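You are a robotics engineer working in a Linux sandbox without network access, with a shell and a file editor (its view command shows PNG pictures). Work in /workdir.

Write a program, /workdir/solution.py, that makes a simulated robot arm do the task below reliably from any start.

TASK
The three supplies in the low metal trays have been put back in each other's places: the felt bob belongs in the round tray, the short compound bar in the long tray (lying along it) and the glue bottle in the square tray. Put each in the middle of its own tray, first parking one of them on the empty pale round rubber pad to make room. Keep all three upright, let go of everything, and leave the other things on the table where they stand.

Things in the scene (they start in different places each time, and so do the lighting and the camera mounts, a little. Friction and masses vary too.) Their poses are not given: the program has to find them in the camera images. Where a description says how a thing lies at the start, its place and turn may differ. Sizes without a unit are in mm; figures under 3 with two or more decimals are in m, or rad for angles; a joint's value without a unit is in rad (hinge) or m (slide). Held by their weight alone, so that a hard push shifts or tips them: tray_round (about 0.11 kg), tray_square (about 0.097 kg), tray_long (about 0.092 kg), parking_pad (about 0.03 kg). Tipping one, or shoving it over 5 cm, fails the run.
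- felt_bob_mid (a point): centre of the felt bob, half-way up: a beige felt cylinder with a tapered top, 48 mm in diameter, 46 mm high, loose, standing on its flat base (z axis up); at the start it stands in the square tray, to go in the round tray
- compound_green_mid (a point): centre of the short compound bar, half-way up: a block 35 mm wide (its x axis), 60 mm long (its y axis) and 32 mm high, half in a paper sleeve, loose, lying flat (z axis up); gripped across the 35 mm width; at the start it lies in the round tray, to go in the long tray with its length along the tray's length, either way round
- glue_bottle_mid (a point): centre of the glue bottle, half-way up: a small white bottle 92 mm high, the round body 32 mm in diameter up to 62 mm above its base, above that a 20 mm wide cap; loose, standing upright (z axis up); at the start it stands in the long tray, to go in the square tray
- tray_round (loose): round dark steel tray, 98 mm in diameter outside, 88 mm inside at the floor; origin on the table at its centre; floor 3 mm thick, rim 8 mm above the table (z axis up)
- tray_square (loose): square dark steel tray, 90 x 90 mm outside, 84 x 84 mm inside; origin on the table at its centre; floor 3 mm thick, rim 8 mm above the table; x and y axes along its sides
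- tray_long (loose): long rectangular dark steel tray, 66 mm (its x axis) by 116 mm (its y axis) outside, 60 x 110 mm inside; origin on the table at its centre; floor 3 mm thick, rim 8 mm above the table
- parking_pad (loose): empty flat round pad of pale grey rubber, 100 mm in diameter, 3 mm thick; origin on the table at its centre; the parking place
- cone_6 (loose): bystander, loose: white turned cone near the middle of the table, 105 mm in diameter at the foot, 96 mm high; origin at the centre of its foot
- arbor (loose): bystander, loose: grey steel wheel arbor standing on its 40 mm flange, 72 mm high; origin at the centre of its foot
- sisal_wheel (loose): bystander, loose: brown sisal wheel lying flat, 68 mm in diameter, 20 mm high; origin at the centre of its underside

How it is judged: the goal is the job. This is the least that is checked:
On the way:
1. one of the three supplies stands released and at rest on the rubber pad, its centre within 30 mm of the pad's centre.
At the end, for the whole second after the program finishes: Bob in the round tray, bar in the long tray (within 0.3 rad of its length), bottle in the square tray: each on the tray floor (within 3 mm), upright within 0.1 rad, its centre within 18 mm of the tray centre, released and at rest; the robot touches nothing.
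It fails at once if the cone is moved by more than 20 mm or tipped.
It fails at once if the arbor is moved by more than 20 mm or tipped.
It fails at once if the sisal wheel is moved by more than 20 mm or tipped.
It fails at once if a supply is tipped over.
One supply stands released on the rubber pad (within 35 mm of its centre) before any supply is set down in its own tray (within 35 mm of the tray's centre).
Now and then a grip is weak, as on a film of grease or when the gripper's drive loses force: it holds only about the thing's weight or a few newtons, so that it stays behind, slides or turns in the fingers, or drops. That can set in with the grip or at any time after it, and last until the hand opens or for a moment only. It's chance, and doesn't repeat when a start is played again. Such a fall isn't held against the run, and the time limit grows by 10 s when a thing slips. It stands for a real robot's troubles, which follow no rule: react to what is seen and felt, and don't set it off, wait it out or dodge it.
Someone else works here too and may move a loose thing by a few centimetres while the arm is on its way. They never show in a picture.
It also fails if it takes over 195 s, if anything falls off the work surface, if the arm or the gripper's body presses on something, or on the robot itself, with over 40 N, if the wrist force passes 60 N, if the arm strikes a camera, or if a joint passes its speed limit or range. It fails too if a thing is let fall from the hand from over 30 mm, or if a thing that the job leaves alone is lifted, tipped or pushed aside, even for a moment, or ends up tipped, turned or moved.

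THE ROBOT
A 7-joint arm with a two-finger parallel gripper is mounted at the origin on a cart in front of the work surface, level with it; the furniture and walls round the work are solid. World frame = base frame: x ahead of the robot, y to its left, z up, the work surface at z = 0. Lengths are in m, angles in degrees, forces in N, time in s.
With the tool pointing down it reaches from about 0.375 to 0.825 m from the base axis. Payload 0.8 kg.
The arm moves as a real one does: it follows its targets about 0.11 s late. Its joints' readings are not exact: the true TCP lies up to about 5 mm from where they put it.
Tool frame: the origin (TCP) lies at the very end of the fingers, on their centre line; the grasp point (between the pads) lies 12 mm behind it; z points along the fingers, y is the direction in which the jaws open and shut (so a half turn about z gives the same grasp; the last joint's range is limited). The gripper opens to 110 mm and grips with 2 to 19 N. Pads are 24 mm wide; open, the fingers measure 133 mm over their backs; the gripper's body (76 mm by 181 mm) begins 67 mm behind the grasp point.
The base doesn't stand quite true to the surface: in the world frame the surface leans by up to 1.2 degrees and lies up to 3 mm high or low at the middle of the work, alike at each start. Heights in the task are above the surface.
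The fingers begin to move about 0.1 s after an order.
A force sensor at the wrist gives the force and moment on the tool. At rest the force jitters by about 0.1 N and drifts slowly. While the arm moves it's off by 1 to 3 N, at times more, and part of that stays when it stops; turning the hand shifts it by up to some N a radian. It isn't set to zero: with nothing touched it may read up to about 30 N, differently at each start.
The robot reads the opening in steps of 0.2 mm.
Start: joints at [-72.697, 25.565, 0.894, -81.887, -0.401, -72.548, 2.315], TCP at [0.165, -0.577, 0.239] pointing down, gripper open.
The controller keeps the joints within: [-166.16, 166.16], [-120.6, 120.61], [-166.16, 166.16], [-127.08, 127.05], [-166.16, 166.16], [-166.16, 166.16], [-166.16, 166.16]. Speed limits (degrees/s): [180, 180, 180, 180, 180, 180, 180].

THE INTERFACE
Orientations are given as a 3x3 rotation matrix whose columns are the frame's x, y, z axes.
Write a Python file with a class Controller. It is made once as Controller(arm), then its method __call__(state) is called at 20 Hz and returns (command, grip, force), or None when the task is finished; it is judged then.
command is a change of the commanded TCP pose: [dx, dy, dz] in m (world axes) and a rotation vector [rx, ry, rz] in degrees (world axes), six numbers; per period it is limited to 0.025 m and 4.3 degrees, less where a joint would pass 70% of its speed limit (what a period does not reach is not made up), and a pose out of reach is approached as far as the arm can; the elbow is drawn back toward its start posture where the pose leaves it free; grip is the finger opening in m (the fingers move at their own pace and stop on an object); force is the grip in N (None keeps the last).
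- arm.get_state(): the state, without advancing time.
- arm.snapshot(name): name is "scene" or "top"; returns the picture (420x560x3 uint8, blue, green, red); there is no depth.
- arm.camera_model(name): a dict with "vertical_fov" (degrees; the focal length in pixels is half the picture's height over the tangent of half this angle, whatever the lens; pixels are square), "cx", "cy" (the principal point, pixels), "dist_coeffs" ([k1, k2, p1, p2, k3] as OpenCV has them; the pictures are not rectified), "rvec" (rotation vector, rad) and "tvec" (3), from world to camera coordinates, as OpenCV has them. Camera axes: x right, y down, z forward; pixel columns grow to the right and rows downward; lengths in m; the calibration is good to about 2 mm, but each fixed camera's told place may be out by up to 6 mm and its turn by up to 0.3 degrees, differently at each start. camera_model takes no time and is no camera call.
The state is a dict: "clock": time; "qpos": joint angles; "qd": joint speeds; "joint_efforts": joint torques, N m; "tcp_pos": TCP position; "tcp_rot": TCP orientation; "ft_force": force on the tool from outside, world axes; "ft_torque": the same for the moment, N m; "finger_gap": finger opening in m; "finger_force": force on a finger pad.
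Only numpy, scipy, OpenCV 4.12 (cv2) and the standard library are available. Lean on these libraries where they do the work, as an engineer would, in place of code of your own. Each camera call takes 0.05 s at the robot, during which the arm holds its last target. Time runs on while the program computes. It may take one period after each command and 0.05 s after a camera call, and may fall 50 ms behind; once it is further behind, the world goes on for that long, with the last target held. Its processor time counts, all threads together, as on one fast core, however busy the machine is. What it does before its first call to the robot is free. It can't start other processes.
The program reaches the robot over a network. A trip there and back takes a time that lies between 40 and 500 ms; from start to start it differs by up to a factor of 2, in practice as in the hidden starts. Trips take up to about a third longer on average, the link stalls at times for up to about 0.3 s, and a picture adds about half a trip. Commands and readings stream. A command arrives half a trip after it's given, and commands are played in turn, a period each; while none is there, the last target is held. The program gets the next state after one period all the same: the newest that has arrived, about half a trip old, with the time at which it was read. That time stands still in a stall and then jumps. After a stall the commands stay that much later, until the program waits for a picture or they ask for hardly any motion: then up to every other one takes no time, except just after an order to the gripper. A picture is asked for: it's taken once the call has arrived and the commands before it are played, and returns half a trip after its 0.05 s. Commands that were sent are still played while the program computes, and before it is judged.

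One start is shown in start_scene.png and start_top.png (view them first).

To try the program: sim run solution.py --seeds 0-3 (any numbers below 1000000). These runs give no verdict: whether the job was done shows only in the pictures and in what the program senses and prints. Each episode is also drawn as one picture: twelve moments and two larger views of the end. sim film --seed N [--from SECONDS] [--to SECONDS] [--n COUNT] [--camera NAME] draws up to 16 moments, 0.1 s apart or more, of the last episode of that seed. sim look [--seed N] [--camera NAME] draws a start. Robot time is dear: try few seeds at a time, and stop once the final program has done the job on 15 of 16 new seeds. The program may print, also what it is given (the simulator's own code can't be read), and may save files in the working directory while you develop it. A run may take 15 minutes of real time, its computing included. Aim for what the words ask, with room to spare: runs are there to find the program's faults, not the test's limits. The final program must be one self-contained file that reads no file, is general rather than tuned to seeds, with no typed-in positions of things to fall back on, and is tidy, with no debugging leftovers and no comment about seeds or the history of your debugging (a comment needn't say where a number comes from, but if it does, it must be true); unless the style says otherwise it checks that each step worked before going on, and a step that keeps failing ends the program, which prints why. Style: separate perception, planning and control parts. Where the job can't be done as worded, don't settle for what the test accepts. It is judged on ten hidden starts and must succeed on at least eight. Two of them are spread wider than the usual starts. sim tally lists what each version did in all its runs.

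View /workdir/start_scene.png

View /workdir/start_top.png

```bash
cd /workdir; ls -la; sim --help; nproc; python3 -c "import cv2,scipy,numpy;print(cv2.__version__,scipy.__version__,numpy.__version__)"
```

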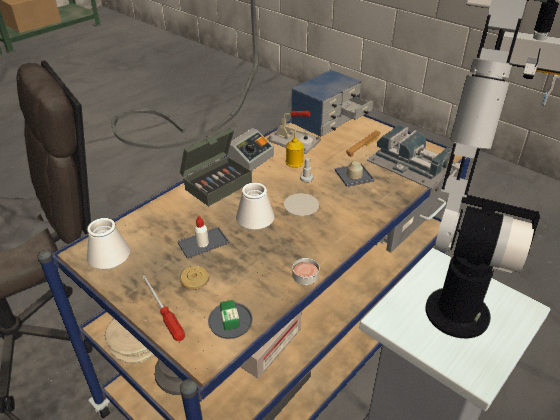

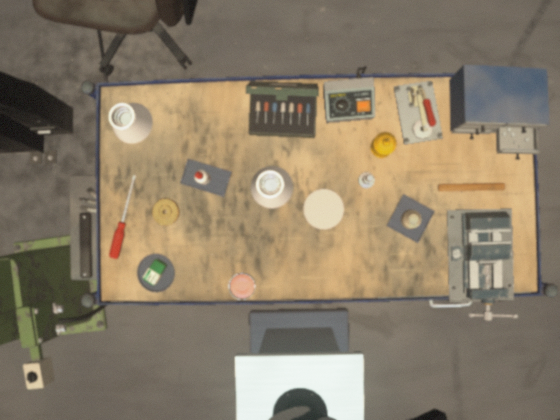

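```text
total 736
drwxr-xr-x  3 agent agent   4096 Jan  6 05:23 .
drwxr-xr-x 23 root  root    4096 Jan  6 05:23 ..
drwxr-xr-x  2 agent agent   4096 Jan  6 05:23 pics
-rw-r--r--  1 agent agent 400624 Jan  1  1970 start_scene.png
-rw-r--r--  1 agent agent 336529 Jan  1  1970 start_top.png
usage: sim [-h] {run,look,film,tally} ...

positional arguments:
  {run,look,film,tally}

options:
  -h, --help            show this help message and exit
4
4.12.0 1.16.1 2.3.5
```

```bash
cd /workdir; for c in run look film tally; do sim $c --help; done; ls pics; time sim look --seed 1; ls pics
```

```text
usage: sim run [-h] [--seeds SEEDS] [--film] program

positional arguments:
  program

options:
  -h, --help     show this help message and exit
  --seeds SEEDS
  --film
usage: sim look [-h] [--seed SEED] [--camera CAMERA]

options:
  -h, --help       show this help message and exit
  --seed SEED
  --camera CAMERA
usage: sim film [-h] [--seed SEED] [--from START] [--to STOP] [--n N]
                [--camera CAMERA]

options:
  -h, --help       show this help message and exit
  --seed SEED
  --from START
  --to STOP
  --n N
  --camera CAMERA
usage: sim tally [-h] [program]

positional arguments:
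  program

options:
  -h, --help  show this help message and exit
picture: /workdir/pics/look_1.png
look_1.png

real	0m3.354s
user	0m0.022s
sys	0m0.005s
```

```bash
cd /workdir; mkdir -p data dev; cat > dev/grab.py <<'E'
import numpy as np, cv2, pickle, os, time
class Controller:
    def __init__(s, arm):
        s.arm=arm
    def __call__(s, st):
        a=s.arm
        d={'st':st,'cam':{n:a.camera_model(n) for n in('top','scene')},'img':{n:[] for n in('top','scene')}}
        t0=a.get_state()['clock']
        for i in range(2):
            for n in('top','scene'): d['img'][n].append(a.snapshot(n))
        print(t0,a.get_state()['clock'])
        k=len(os.listdir('/workdir/data'))
        pickle.dump(d,open('/workdir/data/s%d.pkl'%k,'wb'))
        print(k,d['cam'],st)
        return None
E
time sim run dev/grab.py --seeds 0-1; ls data pics
```

View /workdir/pics/look_1.png

```text
seed 0: ran (3.79 s)
  peaks (forces smoothed over 0.04 s; joint_speed as a share of its limit): {'wrist_N': 0.1, 'joint_speed': 0.0}
  printed:
    0.0 2.3083
    1 {'top': {'vertical_fov': 41.325813204182595, 'cx': 283.73549171400003, 'cy': 204.73803325899763, 'dist_coeffs': array([-0.17078535,  0.        ,  0.        ,  0.        ,  0.        ]), 'rvec': array([ 2.17887993, -2.17405467,  0.06392734]), 'tvec': array([0.02559666, 0.54261289, 1.33654661])}, 'scene': {'vertical_fov': 43.334074430576514, 'cx': 276.39974262853144, 'cy': 203.6634012956494, 'dist_coeffs': array([0.00077822, 0.        , 0.        , 0.        , 0.        ]), 'rvec': array([ 0.85601297, -2.38986696,  1.16885359]), 'tvec': array([0.38201173, 0.23151119, 1.15645346])}} {'clock': 0.0, 'qpos': array([-72.69559198,  25.60133446,   0.89898945, -81.93828883,
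            -0.3901469 , -72.54909766,   2.31531166]), 'qd': array([-0.04187777, -0.00690495, -0.03137497, -0.01746444,  0.01145913,
            0.08637354, -0.01045332]), 'joint_efforts': array([-3.63475677e-01, -2.07165577e+01, -6.70779204e-01,  9.01827445e+00,
           -3.63550735e-01,  1.54271589e-02,  3.97577545e-02]), 'tcp_pos': array([ 0.16454944, -0.57662997,  0.23777109]), 'tcp_rot': array([[ 2.74251262e-01, -9.61658051e-01, -1.94816076e-04],
           [-9.61656895e-01, -2.74251238e-01,  1.50801361e-03],
           [-1.50362198e-03, -2.26228414e-04, -9.99998844e-01]]), 'ft_force': array([  5.03905824,   9.65503291, -16.1702635 ]), 'ft_torque': array([ 0.32903533, -0.01838802,  0.08900923]), 'finger_force': 0.0, 'finger_gap': 0.1099}
seed 1: ran (2.93 s)
  peaks (forces smoothed over 0.04 s; joint_speed as a share of its limit): {'wrist_N': 0.1, 'joint_speed': 0.0}
  printed:
    0.0 1.5167
    0 {'top': {'vertical_fov': 41.325813204182595, 'cx': 283.73549171400003, 'cy': 204.73803325899763, 'dist_coeffs': array([-0.17078535,  0.        ,  0.        ,  0.        ,  0.        ]), 'rvec': array([ 2.16987439, -2.21271239,  0.04230862]), 'tvec': array([0.01913776, 0.50883792, 1.34506847])}, 'scene': {'vertical_fov': 43.334074430576514, 'cx': 276.39974262853144, 'cy': 203.6634012956494, 'dist_coeffs': array([0.00077822, 0.        , 0.        , 0.        , 0.        ]), 'rvec': array([ 0.91301228, -2.36550131,  1.16746993]), 'tvec': array([0.42305645, 0.24704343, 1.15118831])}} {'clock': 0.0, 'qpos': array([-72.6952363 ,  25.60166042,   0.89849342, -81.93864287,
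            -0.39004643, -72.54815687,   2.31460864]), 'qd': array([-0.03684313,  0.00588124,  0.03431172,  0.01232026,  0.0157809 ,
            0.06023982, -0.00058954]), 'joint_efforts': array([ -0.35764955, -20.67320579,  -0.64993836,   9.06988005,
            -0.3249334 ,   0.03207733,   0.03907898]), 'tcp_pos': array([ 0.16454957, -0.57663168,  0.23776546]), 'tcp_rot': array([[ 2.74261051e-01, -9.61655259e-01, -1.95272444e-04],
           [-9.61654111e-01, -2.74261028e-01,  1.50313346e-03],
           [-1.49905182e-03, -2.24466414e-04, -9.99998851e-01]]), 'ft_force': array([ 1.4294958 , -9.2258406 , -4.17029895]), 'ft_torque': array([ 0.02797598, -0.01852136,  0.02839686]), 'finger_force': 0.0, 'finger_gap': 0.1099}
2 run
data:
s0.pkl
s1.pkl

pics:
look_1.png

real	0m4.106s
user	0m0.023s
sys	0m0.004s
```

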